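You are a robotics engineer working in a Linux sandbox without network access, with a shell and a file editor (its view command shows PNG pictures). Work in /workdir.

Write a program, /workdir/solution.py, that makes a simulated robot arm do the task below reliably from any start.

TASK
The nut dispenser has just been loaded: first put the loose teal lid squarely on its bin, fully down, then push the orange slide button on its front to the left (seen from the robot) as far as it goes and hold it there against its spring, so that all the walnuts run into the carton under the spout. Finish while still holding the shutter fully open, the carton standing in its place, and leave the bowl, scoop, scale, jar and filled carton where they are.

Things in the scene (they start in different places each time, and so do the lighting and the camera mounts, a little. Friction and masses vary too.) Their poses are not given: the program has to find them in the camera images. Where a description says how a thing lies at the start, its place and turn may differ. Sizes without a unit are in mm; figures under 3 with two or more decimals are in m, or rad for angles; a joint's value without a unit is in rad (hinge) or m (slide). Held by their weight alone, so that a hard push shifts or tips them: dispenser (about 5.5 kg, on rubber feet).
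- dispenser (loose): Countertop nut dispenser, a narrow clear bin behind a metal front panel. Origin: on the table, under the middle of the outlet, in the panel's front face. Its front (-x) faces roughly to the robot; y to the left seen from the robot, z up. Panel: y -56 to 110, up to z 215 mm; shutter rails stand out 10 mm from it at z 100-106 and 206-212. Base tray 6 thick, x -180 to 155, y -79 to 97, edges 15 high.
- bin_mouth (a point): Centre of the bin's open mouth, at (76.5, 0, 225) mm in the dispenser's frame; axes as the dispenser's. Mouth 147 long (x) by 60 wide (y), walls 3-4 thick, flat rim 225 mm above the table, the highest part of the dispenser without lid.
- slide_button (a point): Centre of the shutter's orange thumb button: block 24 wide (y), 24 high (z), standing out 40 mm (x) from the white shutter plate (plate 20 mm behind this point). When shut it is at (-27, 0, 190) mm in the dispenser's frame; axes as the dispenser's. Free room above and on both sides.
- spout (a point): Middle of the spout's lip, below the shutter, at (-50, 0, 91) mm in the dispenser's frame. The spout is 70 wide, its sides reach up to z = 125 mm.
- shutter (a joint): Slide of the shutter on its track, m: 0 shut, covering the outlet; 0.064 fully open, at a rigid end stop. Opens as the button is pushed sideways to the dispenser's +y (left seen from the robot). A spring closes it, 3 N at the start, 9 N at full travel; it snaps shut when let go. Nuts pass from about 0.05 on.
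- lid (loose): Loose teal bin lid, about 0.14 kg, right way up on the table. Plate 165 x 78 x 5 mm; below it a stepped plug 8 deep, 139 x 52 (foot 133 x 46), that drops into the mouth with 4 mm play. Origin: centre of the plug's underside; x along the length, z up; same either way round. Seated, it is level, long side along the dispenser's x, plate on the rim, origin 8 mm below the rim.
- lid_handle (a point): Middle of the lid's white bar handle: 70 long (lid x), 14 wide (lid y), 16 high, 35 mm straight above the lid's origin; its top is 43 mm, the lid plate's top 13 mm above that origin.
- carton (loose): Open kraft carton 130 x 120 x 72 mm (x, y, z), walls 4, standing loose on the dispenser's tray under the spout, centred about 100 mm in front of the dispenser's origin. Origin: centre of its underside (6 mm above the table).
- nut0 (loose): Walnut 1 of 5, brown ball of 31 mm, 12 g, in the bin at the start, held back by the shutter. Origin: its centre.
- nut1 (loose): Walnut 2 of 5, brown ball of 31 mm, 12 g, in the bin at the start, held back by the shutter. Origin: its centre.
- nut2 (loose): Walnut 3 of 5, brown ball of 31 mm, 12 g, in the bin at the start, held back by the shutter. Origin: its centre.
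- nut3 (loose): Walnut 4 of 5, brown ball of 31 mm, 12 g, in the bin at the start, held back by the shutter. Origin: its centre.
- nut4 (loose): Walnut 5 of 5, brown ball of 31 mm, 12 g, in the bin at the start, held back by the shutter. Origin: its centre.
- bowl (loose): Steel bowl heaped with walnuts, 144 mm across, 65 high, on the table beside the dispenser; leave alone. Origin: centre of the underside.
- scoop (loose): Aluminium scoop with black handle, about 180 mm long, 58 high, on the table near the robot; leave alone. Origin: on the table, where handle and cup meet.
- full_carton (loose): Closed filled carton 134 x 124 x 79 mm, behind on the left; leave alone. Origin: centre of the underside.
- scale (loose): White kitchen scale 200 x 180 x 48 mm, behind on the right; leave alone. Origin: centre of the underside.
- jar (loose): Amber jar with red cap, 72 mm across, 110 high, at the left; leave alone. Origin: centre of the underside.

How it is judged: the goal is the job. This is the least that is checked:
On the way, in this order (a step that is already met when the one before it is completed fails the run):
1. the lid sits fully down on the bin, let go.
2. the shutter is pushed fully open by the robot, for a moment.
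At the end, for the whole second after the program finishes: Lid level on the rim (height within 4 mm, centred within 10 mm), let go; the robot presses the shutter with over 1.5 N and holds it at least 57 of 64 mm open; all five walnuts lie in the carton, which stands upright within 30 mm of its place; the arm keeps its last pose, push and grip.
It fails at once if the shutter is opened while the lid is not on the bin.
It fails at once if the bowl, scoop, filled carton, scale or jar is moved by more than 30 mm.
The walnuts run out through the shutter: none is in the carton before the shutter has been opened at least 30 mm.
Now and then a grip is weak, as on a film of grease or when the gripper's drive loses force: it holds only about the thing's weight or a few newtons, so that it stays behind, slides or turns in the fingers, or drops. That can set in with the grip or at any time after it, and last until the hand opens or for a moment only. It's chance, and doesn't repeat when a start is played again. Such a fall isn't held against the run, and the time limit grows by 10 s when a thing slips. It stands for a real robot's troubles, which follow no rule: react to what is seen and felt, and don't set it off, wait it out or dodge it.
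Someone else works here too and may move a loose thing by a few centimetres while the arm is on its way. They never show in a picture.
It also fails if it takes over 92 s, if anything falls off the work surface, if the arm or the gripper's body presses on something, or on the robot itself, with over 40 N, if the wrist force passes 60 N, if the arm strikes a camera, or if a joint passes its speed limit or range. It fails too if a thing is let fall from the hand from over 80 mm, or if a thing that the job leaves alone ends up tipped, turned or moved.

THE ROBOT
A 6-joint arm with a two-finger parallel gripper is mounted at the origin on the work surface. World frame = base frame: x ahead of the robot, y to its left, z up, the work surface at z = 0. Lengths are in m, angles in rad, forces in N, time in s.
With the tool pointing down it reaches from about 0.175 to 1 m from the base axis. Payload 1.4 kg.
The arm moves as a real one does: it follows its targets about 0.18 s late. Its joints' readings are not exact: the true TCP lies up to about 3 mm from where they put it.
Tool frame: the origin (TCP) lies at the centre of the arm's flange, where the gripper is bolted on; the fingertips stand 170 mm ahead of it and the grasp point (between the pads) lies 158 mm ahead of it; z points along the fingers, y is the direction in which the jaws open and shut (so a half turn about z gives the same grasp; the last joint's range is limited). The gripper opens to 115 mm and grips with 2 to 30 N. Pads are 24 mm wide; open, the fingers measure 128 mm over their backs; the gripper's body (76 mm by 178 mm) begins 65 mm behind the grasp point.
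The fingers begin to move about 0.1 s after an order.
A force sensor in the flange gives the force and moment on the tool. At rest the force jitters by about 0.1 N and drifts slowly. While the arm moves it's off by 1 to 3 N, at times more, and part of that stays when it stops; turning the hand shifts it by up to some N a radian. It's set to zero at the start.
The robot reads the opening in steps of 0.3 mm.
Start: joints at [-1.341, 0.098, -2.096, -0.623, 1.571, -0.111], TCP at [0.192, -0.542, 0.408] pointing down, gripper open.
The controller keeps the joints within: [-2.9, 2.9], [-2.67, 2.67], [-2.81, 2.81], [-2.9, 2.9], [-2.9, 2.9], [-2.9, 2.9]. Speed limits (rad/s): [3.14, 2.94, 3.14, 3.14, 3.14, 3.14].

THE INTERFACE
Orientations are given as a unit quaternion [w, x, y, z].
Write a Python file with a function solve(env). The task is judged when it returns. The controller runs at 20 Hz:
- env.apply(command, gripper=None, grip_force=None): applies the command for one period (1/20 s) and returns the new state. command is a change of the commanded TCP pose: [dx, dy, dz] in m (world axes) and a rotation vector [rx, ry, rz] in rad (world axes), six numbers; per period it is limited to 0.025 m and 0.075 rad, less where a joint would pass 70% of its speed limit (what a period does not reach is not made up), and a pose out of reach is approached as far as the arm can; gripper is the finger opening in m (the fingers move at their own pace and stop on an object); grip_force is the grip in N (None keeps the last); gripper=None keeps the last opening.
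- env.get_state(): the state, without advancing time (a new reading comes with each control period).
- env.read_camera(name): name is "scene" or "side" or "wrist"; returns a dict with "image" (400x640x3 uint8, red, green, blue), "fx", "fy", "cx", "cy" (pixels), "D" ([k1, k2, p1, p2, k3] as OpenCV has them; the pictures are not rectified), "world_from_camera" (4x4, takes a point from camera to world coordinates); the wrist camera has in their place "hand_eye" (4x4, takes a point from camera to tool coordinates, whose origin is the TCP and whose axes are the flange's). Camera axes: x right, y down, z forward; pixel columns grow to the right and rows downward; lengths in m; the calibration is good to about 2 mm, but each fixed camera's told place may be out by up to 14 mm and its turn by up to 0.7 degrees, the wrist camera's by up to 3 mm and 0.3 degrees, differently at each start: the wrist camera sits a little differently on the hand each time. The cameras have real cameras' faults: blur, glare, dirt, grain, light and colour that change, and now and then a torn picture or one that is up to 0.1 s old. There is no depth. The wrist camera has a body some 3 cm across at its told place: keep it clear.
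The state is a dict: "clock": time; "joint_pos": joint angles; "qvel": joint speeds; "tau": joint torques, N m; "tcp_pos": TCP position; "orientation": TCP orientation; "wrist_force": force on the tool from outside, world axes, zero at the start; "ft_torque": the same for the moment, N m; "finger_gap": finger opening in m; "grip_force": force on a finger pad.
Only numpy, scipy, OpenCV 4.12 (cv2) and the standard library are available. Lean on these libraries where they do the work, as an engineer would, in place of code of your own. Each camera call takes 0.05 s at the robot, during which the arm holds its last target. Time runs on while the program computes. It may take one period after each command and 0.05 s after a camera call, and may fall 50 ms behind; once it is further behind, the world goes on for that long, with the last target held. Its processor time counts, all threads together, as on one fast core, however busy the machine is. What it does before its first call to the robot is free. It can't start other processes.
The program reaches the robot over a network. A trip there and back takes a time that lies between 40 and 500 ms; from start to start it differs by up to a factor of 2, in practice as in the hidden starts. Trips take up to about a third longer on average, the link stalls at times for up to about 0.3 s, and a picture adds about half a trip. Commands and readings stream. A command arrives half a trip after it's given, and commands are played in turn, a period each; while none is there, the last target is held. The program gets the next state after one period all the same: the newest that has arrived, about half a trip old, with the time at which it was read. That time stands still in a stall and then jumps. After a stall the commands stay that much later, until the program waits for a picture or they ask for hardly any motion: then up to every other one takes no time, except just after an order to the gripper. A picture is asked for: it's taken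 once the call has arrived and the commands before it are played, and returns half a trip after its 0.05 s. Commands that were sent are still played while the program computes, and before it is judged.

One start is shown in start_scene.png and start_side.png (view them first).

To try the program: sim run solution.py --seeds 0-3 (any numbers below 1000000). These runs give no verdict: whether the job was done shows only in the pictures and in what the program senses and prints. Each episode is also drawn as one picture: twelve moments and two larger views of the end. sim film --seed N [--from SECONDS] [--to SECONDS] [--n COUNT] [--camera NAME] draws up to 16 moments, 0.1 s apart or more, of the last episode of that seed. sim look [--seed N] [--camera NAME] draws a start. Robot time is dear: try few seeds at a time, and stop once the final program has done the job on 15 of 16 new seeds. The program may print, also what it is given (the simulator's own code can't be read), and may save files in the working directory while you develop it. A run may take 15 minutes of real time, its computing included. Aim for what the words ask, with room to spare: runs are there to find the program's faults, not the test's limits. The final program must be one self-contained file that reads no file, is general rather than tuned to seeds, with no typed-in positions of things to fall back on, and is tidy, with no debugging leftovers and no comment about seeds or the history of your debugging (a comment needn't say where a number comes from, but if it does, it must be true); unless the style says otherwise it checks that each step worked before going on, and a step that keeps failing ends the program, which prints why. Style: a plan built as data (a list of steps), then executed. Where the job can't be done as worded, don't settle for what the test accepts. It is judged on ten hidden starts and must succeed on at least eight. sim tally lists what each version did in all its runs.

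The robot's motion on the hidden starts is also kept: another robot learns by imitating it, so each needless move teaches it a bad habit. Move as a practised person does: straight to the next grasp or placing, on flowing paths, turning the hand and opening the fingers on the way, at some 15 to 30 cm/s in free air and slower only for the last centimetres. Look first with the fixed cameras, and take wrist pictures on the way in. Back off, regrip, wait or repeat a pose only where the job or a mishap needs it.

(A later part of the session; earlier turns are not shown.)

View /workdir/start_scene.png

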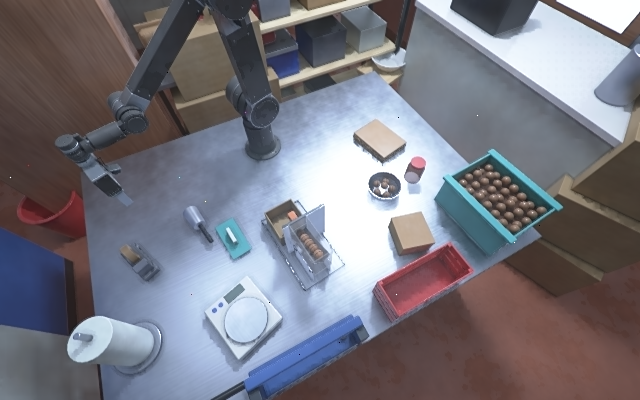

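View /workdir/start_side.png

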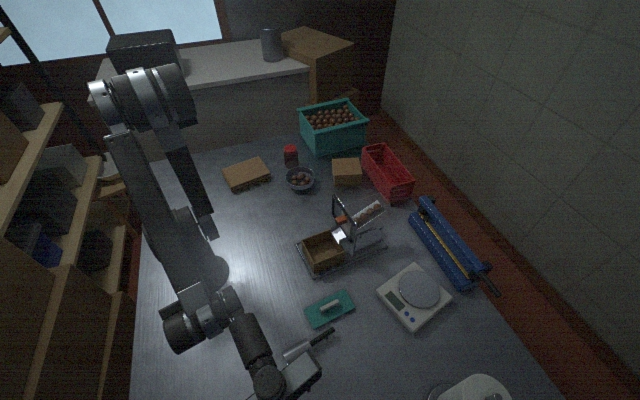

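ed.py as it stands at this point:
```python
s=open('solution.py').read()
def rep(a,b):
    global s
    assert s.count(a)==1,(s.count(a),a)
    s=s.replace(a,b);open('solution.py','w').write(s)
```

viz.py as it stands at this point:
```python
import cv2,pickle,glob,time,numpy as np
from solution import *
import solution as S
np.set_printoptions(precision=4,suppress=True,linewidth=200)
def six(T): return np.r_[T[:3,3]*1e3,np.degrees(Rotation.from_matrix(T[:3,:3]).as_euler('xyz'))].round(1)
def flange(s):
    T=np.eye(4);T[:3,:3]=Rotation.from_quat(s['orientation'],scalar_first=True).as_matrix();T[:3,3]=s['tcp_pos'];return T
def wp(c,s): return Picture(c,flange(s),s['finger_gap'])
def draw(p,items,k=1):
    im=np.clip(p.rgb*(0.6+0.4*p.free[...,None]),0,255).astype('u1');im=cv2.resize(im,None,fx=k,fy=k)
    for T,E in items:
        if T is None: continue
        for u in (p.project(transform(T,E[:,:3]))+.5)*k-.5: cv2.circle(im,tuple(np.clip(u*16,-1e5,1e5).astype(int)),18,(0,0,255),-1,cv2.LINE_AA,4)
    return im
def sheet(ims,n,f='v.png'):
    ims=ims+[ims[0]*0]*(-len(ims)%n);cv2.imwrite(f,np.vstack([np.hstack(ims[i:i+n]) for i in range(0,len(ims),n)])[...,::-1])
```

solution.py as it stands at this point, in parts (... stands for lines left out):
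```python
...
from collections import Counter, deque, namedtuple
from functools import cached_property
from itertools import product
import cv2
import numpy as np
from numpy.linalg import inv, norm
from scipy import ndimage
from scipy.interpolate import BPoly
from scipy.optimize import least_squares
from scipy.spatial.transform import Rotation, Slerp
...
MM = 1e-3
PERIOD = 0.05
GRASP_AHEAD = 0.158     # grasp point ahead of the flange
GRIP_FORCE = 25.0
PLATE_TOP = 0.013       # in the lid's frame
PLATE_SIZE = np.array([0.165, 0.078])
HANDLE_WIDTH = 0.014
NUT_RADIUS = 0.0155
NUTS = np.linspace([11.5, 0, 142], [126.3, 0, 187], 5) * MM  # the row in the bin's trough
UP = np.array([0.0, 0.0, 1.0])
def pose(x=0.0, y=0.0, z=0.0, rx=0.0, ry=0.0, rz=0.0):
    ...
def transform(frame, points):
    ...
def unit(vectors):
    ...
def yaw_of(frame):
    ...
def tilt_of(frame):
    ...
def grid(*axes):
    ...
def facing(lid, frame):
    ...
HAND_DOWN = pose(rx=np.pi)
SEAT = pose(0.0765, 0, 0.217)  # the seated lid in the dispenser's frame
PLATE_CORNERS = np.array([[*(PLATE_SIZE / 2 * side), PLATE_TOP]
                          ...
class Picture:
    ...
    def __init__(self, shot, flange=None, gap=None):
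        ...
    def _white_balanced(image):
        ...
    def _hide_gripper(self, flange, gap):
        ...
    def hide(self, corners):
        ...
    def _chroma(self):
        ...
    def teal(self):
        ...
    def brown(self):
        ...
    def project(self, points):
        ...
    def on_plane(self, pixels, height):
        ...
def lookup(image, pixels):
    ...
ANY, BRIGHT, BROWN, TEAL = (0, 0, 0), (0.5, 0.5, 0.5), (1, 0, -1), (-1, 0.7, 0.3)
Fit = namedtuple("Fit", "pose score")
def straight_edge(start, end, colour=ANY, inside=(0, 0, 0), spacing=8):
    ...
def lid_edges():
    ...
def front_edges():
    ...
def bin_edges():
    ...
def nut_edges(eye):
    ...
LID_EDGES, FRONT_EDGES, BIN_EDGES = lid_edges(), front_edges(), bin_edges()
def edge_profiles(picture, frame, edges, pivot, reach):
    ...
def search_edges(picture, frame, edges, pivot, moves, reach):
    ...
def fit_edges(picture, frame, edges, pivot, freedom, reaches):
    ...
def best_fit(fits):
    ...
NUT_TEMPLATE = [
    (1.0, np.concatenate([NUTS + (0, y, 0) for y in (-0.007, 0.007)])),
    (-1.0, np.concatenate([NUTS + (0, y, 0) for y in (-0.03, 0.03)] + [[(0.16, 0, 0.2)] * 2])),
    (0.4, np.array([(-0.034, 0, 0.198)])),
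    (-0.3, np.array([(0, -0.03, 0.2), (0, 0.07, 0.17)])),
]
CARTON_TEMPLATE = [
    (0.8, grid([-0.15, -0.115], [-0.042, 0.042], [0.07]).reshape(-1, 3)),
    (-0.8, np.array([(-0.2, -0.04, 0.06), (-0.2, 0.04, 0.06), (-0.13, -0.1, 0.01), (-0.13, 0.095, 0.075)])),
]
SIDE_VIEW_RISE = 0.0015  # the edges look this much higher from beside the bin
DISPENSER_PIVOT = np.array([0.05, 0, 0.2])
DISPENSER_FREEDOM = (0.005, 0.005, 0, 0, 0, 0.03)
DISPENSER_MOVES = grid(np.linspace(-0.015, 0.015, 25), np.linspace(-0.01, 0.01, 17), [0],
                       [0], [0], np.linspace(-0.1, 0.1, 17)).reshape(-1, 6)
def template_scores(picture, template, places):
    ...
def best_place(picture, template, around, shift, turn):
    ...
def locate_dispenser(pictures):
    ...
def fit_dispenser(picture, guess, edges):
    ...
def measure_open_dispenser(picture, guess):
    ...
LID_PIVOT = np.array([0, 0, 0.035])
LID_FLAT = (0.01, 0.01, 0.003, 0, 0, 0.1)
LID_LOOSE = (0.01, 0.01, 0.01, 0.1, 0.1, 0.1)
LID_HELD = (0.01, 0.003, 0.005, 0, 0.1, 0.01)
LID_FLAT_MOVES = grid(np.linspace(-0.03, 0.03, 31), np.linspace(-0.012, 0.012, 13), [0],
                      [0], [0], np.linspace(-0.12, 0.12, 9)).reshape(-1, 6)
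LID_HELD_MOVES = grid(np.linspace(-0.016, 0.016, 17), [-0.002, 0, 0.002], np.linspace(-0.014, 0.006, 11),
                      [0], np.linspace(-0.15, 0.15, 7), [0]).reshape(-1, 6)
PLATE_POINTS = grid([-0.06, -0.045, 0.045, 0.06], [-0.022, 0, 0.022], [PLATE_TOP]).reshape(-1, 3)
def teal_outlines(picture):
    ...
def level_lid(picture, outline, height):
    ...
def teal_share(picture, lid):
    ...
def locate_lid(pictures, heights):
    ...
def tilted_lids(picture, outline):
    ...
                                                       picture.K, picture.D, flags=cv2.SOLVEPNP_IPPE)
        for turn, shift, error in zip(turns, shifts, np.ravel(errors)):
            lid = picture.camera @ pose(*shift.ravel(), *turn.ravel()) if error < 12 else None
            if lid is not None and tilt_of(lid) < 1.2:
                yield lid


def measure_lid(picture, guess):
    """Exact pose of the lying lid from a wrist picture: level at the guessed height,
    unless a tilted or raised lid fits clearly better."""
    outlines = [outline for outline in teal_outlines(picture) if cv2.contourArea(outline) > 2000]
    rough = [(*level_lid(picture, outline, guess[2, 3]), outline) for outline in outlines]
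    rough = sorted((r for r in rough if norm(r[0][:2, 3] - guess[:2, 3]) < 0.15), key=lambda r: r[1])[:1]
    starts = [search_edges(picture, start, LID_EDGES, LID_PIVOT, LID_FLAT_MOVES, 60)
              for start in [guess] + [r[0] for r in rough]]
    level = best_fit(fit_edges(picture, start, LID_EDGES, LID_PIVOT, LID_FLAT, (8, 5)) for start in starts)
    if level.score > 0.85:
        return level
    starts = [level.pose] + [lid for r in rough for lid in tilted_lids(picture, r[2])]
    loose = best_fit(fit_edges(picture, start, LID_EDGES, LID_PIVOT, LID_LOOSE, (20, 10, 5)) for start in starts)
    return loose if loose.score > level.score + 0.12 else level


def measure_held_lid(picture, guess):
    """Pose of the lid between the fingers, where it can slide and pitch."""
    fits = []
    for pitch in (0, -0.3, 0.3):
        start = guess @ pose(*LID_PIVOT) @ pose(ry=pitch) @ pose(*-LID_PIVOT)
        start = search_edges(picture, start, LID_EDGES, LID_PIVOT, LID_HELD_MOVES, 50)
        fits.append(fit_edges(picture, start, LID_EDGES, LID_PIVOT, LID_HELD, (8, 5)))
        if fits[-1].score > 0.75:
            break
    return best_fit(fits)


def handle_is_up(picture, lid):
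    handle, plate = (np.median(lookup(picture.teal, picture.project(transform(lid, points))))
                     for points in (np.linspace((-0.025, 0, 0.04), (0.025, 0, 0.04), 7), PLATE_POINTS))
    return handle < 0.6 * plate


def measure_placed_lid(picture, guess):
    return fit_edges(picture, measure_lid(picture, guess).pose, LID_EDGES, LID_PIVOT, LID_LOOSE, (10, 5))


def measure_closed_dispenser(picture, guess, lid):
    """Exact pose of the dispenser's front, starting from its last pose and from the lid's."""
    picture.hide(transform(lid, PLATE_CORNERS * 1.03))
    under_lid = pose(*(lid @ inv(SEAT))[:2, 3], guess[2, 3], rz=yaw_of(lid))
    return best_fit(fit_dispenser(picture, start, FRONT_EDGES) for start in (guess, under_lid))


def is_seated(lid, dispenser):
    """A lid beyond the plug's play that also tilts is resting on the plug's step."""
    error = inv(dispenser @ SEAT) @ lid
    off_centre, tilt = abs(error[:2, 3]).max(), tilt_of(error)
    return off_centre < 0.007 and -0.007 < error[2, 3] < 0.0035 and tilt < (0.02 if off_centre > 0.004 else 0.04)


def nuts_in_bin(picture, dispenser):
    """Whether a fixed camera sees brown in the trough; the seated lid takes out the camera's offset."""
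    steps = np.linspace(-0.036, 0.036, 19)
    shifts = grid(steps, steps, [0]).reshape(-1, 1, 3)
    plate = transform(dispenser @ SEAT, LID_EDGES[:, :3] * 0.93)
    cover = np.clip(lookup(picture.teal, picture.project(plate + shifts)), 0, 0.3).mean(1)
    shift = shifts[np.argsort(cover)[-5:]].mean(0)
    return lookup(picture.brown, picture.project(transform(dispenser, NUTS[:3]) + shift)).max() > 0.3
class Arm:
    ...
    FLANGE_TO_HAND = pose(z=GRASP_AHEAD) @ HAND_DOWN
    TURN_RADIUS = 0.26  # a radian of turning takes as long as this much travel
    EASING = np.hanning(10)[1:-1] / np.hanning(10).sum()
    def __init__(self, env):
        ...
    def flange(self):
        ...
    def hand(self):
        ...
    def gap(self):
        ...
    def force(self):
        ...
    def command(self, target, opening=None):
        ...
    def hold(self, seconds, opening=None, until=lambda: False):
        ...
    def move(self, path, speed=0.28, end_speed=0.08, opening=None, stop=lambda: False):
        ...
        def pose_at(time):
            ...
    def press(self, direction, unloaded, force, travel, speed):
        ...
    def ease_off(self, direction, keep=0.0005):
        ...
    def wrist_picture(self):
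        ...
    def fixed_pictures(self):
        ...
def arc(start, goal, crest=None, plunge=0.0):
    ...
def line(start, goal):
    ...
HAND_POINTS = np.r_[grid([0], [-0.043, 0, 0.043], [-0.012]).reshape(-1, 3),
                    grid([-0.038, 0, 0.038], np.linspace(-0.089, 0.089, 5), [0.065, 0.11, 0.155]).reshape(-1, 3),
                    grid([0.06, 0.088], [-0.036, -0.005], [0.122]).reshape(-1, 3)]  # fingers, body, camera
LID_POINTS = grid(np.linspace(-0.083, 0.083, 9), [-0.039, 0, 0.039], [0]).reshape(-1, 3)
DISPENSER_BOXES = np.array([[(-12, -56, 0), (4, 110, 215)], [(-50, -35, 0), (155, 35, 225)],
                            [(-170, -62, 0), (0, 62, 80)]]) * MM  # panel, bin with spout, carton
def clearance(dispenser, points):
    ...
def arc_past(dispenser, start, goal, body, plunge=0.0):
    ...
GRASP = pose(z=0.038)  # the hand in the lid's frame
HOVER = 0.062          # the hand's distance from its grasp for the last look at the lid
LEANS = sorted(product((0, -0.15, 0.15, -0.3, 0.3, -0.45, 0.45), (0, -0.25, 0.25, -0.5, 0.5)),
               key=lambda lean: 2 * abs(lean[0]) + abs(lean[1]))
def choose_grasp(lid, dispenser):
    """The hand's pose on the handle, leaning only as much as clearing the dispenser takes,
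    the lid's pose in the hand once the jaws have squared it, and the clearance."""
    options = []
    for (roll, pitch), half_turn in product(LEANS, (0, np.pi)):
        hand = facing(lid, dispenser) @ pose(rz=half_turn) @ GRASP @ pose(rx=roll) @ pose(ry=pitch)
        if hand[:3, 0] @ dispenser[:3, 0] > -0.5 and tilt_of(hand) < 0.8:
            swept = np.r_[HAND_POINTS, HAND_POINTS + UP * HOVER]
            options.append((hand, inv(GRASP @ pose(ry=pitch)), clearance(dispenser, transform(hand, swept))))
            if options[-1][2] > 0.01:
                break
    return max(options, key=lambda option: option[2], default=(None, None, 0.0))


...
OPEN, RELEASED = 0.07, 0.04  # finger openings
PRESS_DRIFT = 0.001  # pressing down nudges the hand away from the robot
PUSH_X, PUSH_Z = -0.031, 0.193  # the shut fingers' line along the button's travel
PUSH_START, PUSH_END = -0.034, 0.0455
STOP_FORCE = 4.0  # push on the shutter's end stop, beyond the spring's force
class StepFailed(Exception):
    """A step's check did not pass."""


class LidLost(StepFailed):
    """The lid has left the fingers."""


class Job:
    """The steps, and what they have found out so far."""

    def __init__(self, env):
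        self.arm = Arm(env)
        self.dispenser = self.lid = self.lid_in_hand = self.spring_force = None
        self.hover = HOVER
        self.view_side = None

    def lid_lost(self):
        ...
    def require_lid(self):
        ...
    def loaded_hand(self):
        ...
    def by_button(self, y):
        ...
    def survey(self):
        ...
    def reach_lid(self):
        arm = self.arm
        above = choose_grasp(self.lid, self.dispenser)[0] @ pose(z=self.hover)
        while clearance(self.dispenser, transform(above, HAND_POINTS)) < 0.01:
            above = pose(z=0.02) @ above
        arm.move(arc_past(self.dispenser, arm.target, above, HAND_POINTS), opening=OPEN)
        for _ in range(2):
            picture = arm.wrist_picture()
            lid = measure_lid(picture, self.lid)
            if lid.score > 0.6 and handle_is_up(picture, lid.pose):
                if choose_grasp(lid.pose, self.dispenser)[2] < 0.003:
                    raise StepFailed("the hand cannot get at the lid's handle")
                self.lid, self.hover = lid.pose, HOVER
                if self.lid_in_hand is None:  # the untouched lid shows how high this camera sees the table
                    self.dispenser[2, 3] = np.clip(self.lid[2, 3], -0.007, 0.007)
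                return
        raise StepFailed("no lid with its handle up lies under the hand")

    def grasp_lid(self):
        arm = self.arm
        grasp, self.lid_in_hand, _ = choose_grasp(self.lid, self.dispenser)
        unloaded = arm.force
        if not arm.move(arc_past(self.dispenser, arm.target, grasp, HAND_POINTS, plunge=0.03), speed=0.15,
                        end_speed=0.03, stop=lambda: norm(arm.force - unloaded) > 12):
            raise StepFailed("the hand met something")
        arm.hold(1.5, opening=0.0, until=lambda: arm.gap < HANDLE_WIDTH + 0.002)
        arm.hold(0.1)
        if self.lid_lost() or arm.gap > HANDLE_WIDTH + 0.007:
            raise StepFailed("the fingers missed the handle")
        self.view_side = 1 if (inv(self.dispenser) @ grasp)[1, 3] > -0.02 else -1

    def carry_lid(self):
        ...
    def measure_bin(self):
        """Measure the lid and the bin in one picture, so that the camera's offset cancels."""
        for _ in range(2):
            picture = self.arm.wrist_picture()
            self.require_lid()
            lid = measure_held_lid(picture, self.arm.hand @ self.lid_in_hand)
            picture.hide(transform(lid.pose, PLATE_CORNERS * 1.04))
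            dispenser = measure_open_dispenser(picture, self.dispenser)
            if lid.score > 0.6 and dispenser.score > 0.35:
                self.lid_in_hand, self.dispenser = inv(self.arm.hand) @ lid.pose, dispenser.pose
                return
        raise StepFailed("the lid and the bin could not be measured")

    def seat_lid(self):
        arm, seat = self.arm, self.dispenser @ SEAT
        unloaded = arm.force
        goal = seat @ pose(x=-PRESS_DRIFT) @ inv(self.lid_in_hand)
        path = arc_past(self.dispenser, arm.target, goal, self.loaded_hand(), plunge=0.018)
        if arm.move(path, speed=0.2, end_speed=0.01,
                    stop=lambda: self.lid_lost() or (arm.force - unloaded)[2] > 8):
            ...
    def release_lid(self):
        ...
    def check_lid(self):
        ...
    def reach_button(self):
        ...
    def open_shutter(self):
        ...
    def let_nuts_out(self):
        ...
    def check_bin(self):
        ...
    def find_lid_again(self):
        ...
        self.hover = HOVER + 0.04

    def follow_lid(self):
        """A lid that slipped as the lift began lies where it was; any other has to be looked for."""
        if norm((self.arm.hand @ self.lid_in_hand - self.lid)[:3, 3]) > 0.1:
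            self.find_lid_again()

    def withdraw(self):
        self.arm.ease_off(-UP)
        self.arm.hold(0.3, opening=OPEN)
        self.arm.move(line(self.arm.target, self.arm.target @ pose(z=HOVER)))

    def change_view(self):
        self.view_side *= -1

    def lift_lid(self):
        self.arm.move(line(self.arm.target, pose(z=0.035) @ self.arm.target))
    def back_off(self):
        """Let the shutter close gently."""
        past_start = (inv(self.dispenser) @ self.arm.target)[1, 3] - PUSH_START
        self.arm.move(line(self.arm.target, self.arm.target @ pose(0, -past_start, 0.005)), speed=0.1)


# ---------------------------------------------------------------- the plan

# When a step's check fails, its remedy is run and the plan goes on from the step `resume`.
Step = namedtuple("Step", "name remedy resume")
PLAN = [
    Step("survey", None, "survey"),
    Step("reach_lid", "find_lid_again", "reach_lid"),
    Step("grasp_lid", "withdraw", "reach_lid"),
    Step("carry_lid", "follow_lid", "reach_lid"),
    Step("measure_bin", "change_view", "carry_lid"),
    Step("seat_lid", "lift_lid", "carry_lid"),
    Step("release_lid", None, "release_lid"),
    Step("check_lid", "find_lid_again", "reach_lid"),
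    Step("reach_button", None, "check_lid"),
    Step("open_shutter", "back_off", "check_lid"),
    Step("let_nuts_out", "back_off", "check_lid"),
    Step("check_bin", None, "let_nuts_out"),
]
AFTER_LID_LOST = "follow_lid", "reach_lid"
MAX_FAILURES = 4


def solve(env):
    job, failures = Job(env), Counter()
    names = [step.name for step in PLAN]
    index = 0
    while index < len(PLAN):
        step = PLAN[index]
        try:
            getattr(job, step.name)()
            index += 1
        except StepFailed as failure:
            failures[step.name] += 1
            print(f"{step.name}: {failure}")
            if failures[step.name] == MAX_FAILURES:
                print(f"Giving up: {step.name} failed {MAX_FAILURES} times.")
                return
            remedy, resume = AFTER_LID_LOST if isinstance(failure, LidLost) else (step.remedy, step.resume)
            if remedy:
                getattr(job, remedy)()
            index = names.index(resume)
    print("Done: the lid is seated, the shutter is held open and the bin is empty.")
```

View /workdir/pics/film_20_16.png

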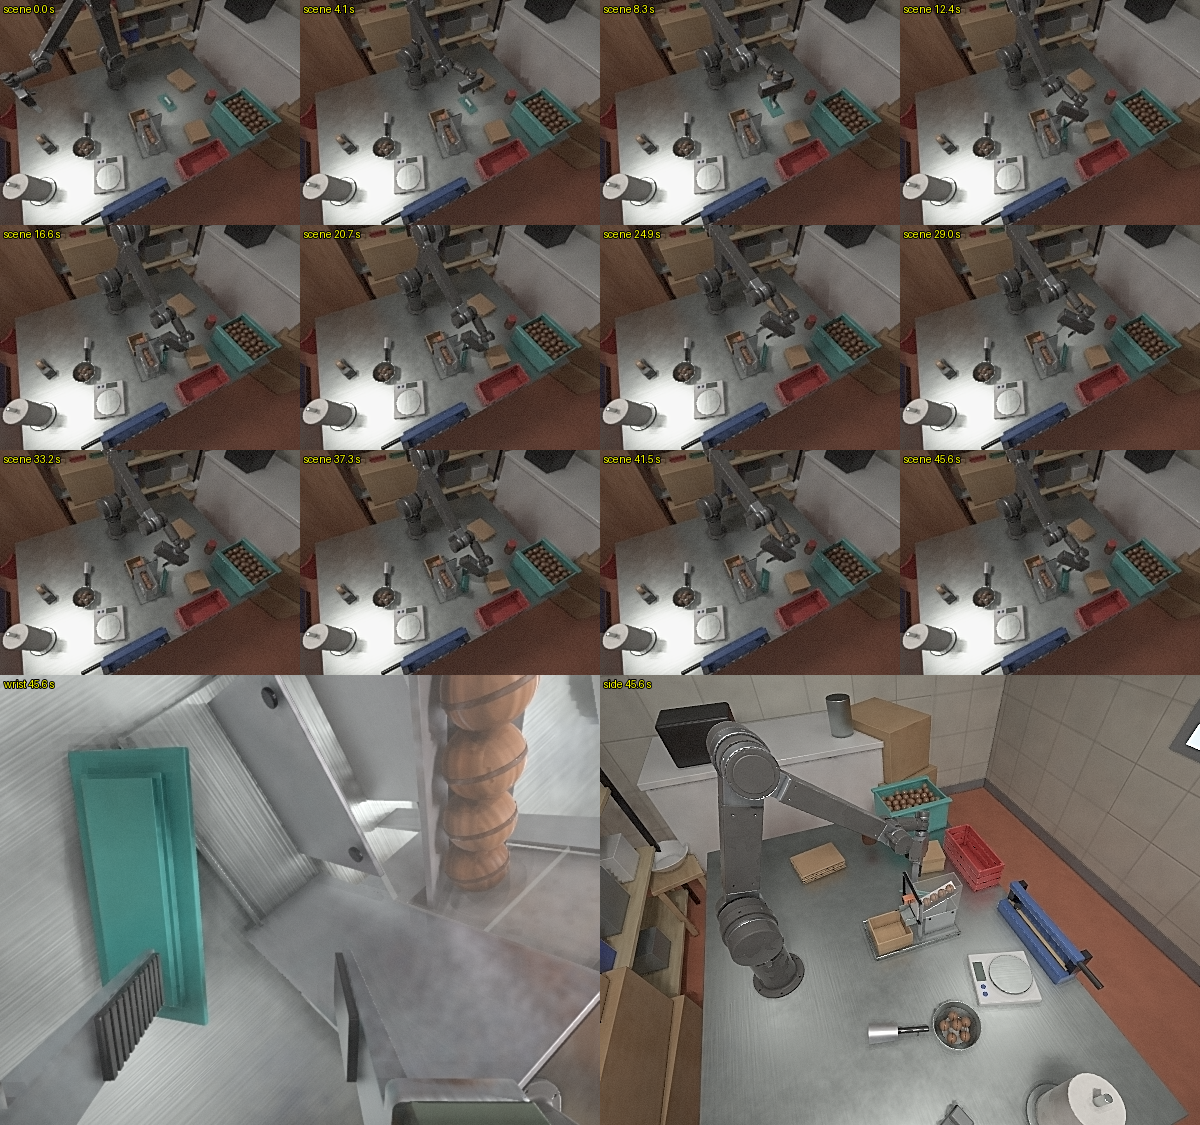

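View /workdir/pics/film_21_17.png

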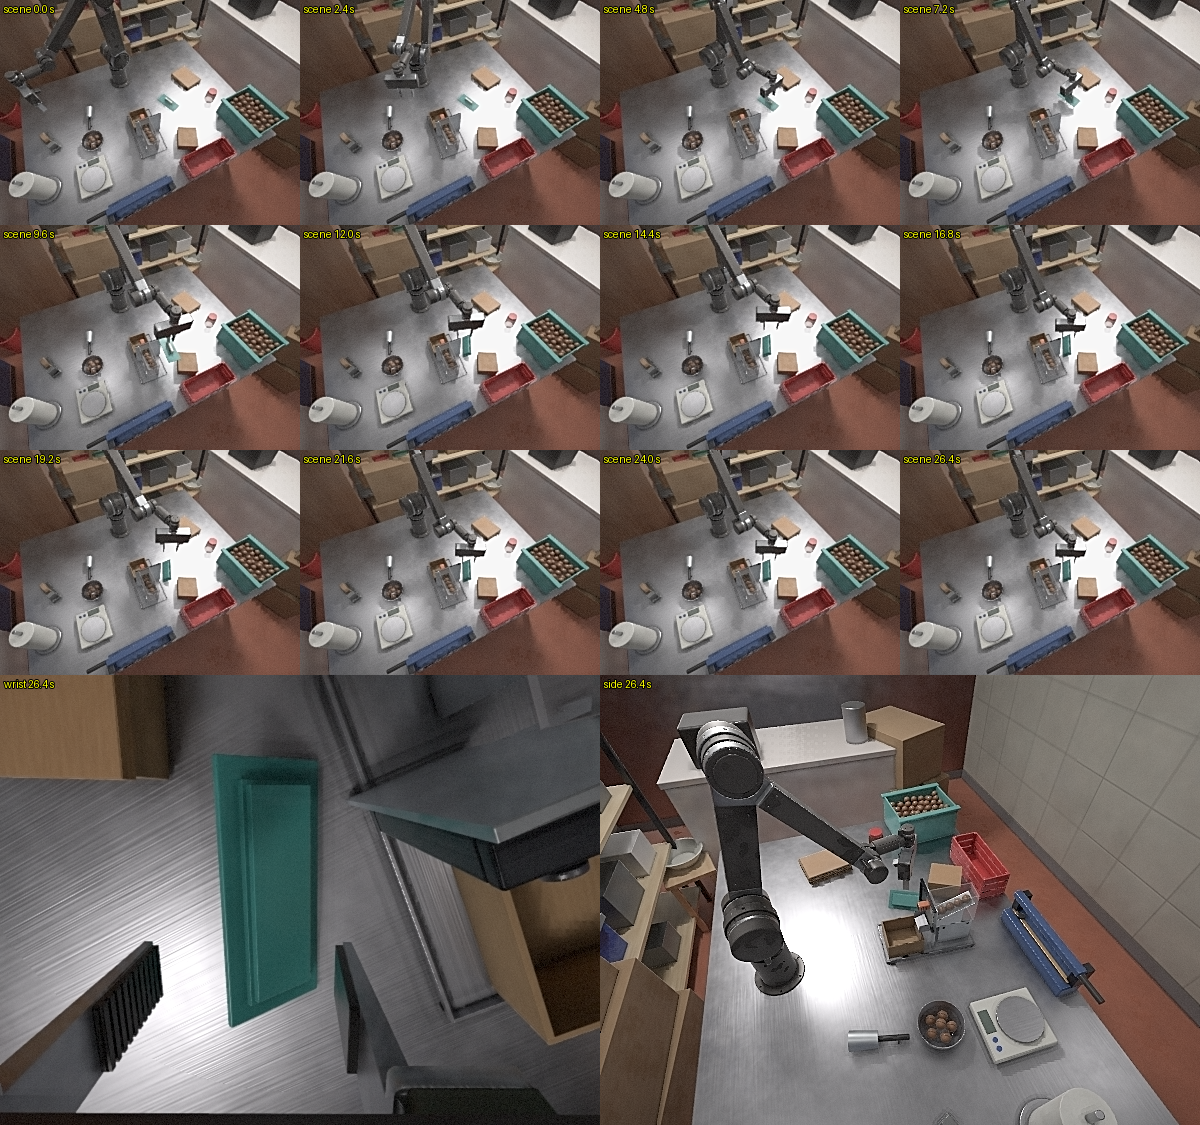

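```bash
cd /workdir; cp d/s16.pkl d/f16.pkl; cp d/s17.pkl d/f17.pkl; python3 - <<'E'
import ed
from ed import rep
s=ed.s
a=s.index("def measure_lid(");b=s.index("def measure_held_lid(")
rep(s[s.index("def handle_is_up("):s.index("def measure_placed_lid(")],"")
rep(s[a:b],'''def handle_is_up(picture, lid):
    """Whether the white handle shows against the plate."""
    pixels = picture.project(transform(lid, grid(np.linspace(-0.07, 0.07, 40), np.linspace(-0.032, 0.032, 24),
                                                 [PLATE_TOP])))
    teal = lookup(picture.teal, pixels)[lookup(picture.free, pixels) > 0]
    return len(teal) > 0 and np.mean(teal < 0.45 * np.median(teal)) > 0.025


def measure_lid(picture, guess):
    """Exact pose of the lying lid from a wrist picture, taking whichever face is up as its top.
    It is level at the guessed height unless a tilted or raised lid fits clearly better."""
    outlines = [outline for outline in teal_outlines(picture) if cv2.contourArea(outline) > 2000]
    rough = [(*level_lid(picture, outline, guess[2, 3]), outline) for outline in outlines]
    rough = [option for option in rough if norm(option[0][:2, 3] - guess[:2, 3]) < 0.15]
    patch, _, outline = min(rough, key=lambda option: option[1], default=(guess, 0, []))
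    starts = [search_edges(picture, start, LID_EDGES, LID_PIVOT, LID_FLAT_MOVES, 60) for start in (guess, patch)]
    level = best_fit(fit_edges(picture, start, LID_EDGES, LID_PIVOT, LID_FLAT, (8, 5)) for start in starts)
    upright = handle_is_up(picture, level.pose)
    if upright and level.score > 0.85:
        return level
    starts = [level.pose, *tilted_lids(picture, outline), *(patch @ pose(z=0.02, rx=roll) for roll in (-0.75, 0.75))]
    fits = [fit_edges(picture, start, LID_EDGES, LID_PIVOT, LID_LOOSE, (20, 10, 5)) for start in starts]
    loose = best_fit(fit for fit in fits if transform(fit.pose, PLATE_CORNERS)[:, 2].min() > -0.012)
    return loose if loose.score > (level.score + 0.1 if upright else 0) else level


''')
rep('''class Job:
''','''class LidOverturned(StepFailed):
    """The lid lies on its handle."""


class Job:
''')
rep("self.dispenser = self.lid = self.lid_in_hand","self.dispenser = self.lid = self.lid_home = self.lid_in_hand")
s=ed.s
rep(s[s.index("        for _ in range(2):\n            picture = arm.wrist_picture()\n            lid = measure_lid("):s.index("        if self.lid_lost() or arm.gap >")],'''        for _ in range(2):
            picture = arm.wrist_picture()
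            lid = measure_lid(picture, self.lid)
            upright = handle_is_up(picture, lid.pose)
            if lid.score > 0.6 and upright:
                break
        if lid.score <= 0.6:
            raise StepFailed("the lid is not under the hand")
        self.lid, self.hover = lid.pose, HOVER
        if self.lid_home is None:  # the untouched lid shows how high this camera sees the table
            self.lid_home = self.lid
            self.dispenser[2, 3] = np.clip(self.lid[2, 3], -0.007, 0.007)
        elif not upright:
            raise LidOverturned("the lid lies upside down")

    def grasp_lid(self):
        arm = self.arm
        grasp, self.lid_in_hand = self.close_on(self.lid)
''')
rep('''    # Steps
''','''    def close_on(self, lid):
        """Go down on the handle of a lid at this pose and shut the fingers."""
        arm = self.arm
        grasp, in_hand, room = choose_grasp(lid, self.dispenser)
        if room < 0.003:
            raise StepFailed("the hand cannot get at the lid")
        unloaded = arm.force
        if not arm.move(arc_past(self.dispenser, arm.target, grasp, HAND_POINTS, plunge=0.03), speed=0.15,
                        end_speed=0.03, stop=lambda: norm(arm.force - unloaded) > 12):
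            arm.ease_off(-UP)
            raise StepFailed("the hand met something")
        arm.hold(1.0, opening=0.0, until=lambda: arm.gap < HANDLE_WIDTH + 0.002)
        arm.hold(0.1)
        return grasp, in_hand

    # Steps
''')
rep("arm.hold(1.0, opening=0.0, until=lambda: arm.gap < HANDLE_WIDTH + 0.002)","arm.hold(1.5, opening=0.0,\n                 until=lambda: arm.gap < HANDLE_WIDTH + 0.002 or arm.state[\"grip_force\"] > GRIP_FORCE / 2)")
rep('''    def withdraw(self):
        self.arm.ease_off(-UP)
        self.arm.hold(0.3, opening=OPEN)
        self.arm.move(line(self.arm.target, self.arm.target @ pose(z=HOVER)))
''','''    def right_lid(self):
        """Pinch the overturned lid's raised edge so that it hangs, stand it where it first lay,
        leaning toward its plug, and let it settle that way."""
        arm = self.arm
        edge = max(transform(self.lid, PLATE_CORNERS * (0, 1, 1)), key=lambda point: point[2])
        to_plug = unit(self.lid[:3, 2] * (1, 1, 0))
        below_edge = GRASP[2, 3] + 0.012
        grasp, in_hand = self.close_on(pose(*edge + 0.008 * to_plug - below_edge * UP, rz=yaw_of(self.lid)))
        side = np.sign(grasp[:3, 1] @ to_plug)
        self.lid = facing(self.lid_home, grasp)
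        leaning = self.lid @ pose(y=-side * PLATE_SIZE[1] / 2, rx=-side * 0.4) @ pose(z=PLATE_SIZE[1] - below_edge)
        arm.move(line(arm.target, pose(z=0.12) @ arm.target), speed=0.12)
        unloaded = arm.force
        arm.move(arc_past(self.dispenser, arm.target, leaning @ inv(in_hand),
                          np.r_[HAND_POINTS, LID_POINTS - 0.07 * UP], plunge=0.1),
                 speed=0.2, end_speed=0.01, stop=lambda: (arm.force - unloaded)[2] > 8)
        self.withdraw()

    def withdraw(self):
        self.arm.hold(0.3, opening=OPEN)
        self.arm.move(line(self.arm.target, self.arm.target @ pose(z=HOVER)))
''')
rep('''        if hand[:3, 0] @ dispenser[:3, 0] > -0.5 and tilt_of(hand) < 0.8:
            swept = np.r_[HAND_POINTS, HAND_POINTS + UP * HOVER]
            options.append((hand, inv(GRASP @ pose(ry=pitch)), clearance(dispenser, transform(hand, swept))))
            if options[-1][2] > 0.01:
                break
    return max(options, key=lambda option: option[2], default=(None, None, 0.0))
''','''        if hand[:3, 0] @ dispenser[:3, 0] > -0.5:
            swept = transform(hand, np.r_[HAND_POINTS, HAND_POINTS + UP * HOVER])
            room = clearance(dispenser, swept) if tilt_of(hand) < 0.8 else 0.0
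            options.append((hand, inv(GRASP @ pose(ry=pitch)), room))
            if room > 0.01:
                break
    return max(options, key=lambda option: option[2])
''')
s=ed.s
rep(s[s.index("# When a step's check fails"):],'''# When a step's check fails, its remedy is run and the plan goes on from the step `resume`.
Step = namedtuple("Step", "name remedy resume")
PLAN = [
    Step("survey", None, "survey"),
    Step("reach_lid", "find_lid_again", "reach_lid"),
    Step("grasp_lid", "withdraw", "reach_lid"),
    Step("carry_lid", "follow_lid", "reach_lid"),
    Step("measure_bin", "change_view", "carry_lid"),
    Step("seat_lid", "lift_lid", "carry_lid"),
    Step("release_lid", None, "release_lid"),
    Step("check_lid", "find_lid_again", "reach_lid"),
    Step("reach_button", None, "check_lid"),
    Step("open_shutter", "back_off", "check_lid"),
    Step("let_nuts_out", "back_off", "check_lid"),
    Step("check_bin", None, "let_nuts_out"),
]
# Mishaps that have their own remedy and step to resume from, whichever step meets them.
MISHAPS = {LidLost: ("follow_lid", "reach_lid"), LidOverturned: ("right_lid", "reach_lid")}
MAX_FAILURES = 4


def solve(env):
    job, failures, agenda = Job(env), Counter(), list(PLAN)
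    while agenda:
        step = agenda.pop(0)
        try:
            getattr(job, step.name)()
        except StepFailed as failure:
            print(f"{step.name}: {failure}")
            failures[step.name] += 1
            if failures[step.name] == MAX_FAILURES:
                print(f"Giving up: {step.name} failed {MAX_FAILURES} times.")
                return
            remedy, resume = MISHAPS.get(type(failure), (step.remedy, step.resume))
            agenda = PLAN[[planned.name for planned in PLAN].index(resume):]
            if remedy:
                agenda.insert(0, Step(remedy, None, resume))
    print("Done: the lid is seated, the shutter is held open and the bin is empty.")
''')
E
cat > t6.py <<'E'
from viz import *
ims=[]
for f in ['f16','f17']+[f's{i}' for i in range(1,16)]:
    r=pickle.load(open(f'd/{f}.pkl','rb'));P=r['pics']
    for c in r['calls']:
        if c[0]=='measure_lid':
            p=wp(*P[c[1]][2:]);l=measure_lid(p,*c[2])
            px=p.project(transform(l.pose, grid(np.linspace(-0.07, 0.07, 40), np.linspace(-0.032, 0.032, 24),[PLATE_TOP])));t=lookup(p.teal,px)[lookup(p.free,px)>0]
            print(f,six(l.pose),round(l.score,2),handle_is_up(p,l.pose),np.mean(t<.45*np.median(t)).round(3))
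            if f[0]=='f':ims.append(draw(p,[(l.pose,LID_EDGES)])[:,80:480])
sheet(ims,5)
E
OMP_NUM_THREADS=1 python3 t6.py
```

View /workdir/v.png

```text
f16 [399.3 280.2  -0.4   0.    0.    5.3] 1.0 True 0.17
f16 [596.1 136.4  29.6  60.2  -0.9 148.9] 0.93 False 0.0
f16 [591.3 137.6  32.9  62.3  -0.  146.2] 0.84 False 0.0
f16 [591.4 137.7  33.5  62.5   0.2 146.3] 0.88 False 0.0
f16 [599.  150.1  18.3  -0.3  10.1 147.5] 0.84 True 0.226
f16 [599.  150.1  18.2  -0.3  10.  147.5] 0.84 True 0.231
f16 [587.4 127.3 -11.6   0.    0.  143.3] 0.38 True 0.356
f16 [586.9 127.7  -9.9   0.    0.  143.3] 0.37 True 0.362
f16 [586.8 137.7  30.5  58.2   0.6 143.4] 0.82 False 0.001
f16 [593.9 157.8  32.    0.    0.  146.3] 0.66 True 0.147
f16 [594.  157.8  31.9   0.    0.  146.2] 0.7 True 0.15
f16 [592.2 152.2   1.6   0.    0.  146.2] 0.42 True 0.099
f16 [592.2 151.9   0.3   0.    0.  146.3] 0.43 True 0.096
f17 [388.7 254.6  -0.5   0.    0.   20.4] 0.99 True 0.169
f17 [534.5 168.4  20.3  41.9  -0.2 -27.1] 0.78 False 0.0
f17 [534.6 168.2  20.4  42.4  -0.4 -26.8] 0.75 False 0.0
f17 [534.5 168.2  19.3  41.6   0.1 -27.1] 0.77 False 0.0
f17 [534.7 168.3  19.5  41.5   0.1 -27.1] 0.82 False 0.0
f17 [534.6 168.2  19.2  41.5   0.2 -27.1] 0.82 False 0.0
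f17 [534.8 168.3  19.7  41.4   0.2 -27.1] 0.78 False 0.0
f17 [534.5 168.3  19.3  41.6   0.1 -27.1] 0.82 False 0.0
f17 [534.7 168.3  19.6  41.6   0.1 -27.2] 0.83 False 0.0
s1 [488.5 462.3  -2.1   0.    0.  -30.9] 1.0 True 0.209
s2 [ 406.  -413.    -3.5    0.     0.    19.4] 1.0 True 0.174
s3 [342.8 308.4   0.3   0.    0.  159.3] 0.95 True 0.17
s3 [634.1   4.6 215.3   0.    0.    3. ] 0.94 True 0.21
s4 [431.2 334.8  -4.    0.    0.   27.1] 0.96 True 0.162
s4 [599.3 -11.7 211.9   0.    0.  -13.3] 0.95 True 0.21
s5 [ 504.7 -360.9   -4.4    0.     0.   138.4] 0.97 True 0.144
s5 [627.6  93.3 212.5   0.    0.   -6.5] 0.92 True 0.204
s6 [ 373.9 -359.4   -0.1    0.     0.    34.7] 0.99 True 0.161
s6 [645.8  -3.2 216.5   0.    0.  -11.7] 0.98 True 0.216
s7 [ 450.3 -339.    -2.1    0.     0.   171.4] 0.97 True 0.153
s7 [593.7 148.1 214.5   0.    0.   -7.9] 1.0 True 0.255
s8 [ 414.5 -370.9   -2.6    0.     0.   156.8] 0.94 True 0.189
s8 [570.3 189.8 215.    0.    0.   10.1] 0.95 True 0.232
s9 [386.5 381.4  -1.7   0.    0.   19.3] 1.0 True 0.156
s9 [616.4  31.4 214.8   0.    0.    9.1] 0.97 True 0.201
s10 [432.9 309.   -4.4   0.    0.  172.2] 1.0 True 0.169
s10 [643.4  22.5 212.9   0.    0.  -11. ] 1.0 True 0.215
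s11 [396.6 214.5  -3.9   0.    0.  170.4] 0.95 True 0.171
s11 [ 601.5 -107.5  213.     0.     0.   -14.7] 0.98 True 0.212
s12 [ 388.8 -350.5   -0.5    0.     0.    13.2] 0.95 True 0.15
s12 [663.7  58.6 216.5   0.    0.   -9.7] 0.92 True 0.219
s13 [ 335.4 -391.7   -1.8    0.     0.   170.7] 1.0 True 0.162
s13 [609.6 -61.6 215.1   0.    0.   -7.3] 0.98 True 0.204
s14 [392.8 313.1  -1.5   0.    0.   22.8] 0.97 True 0.17
s14 [643.6  12.1 215.7   0.    0.   12. ] 0.95 True 0.217
s14 [643.5  12.  215.6   0.    0.   11.9] 0.95 True 0.217
s14 [644.4  11.9 214.6   0.5   0.6  12. ] 1.0 True 0.153
s14 [641.8  12.5 215.6   0.    0.   12.1] 0.95 True 0.216
s14 [641.9  12.5 215.9   0.    0.   12. ] 0.95 True 0.219
s15 [ 506.4 -240.6   -0.8    0.     0.    25.3] 0.95 True 0.17
s15 [ 504.8 -237.6   -0.9    0.     0.    25.3] 0.95 True 0.159
s15 [635.3 158.  216.2   0.    0.  -14.2] 0.97 True 0.243
```

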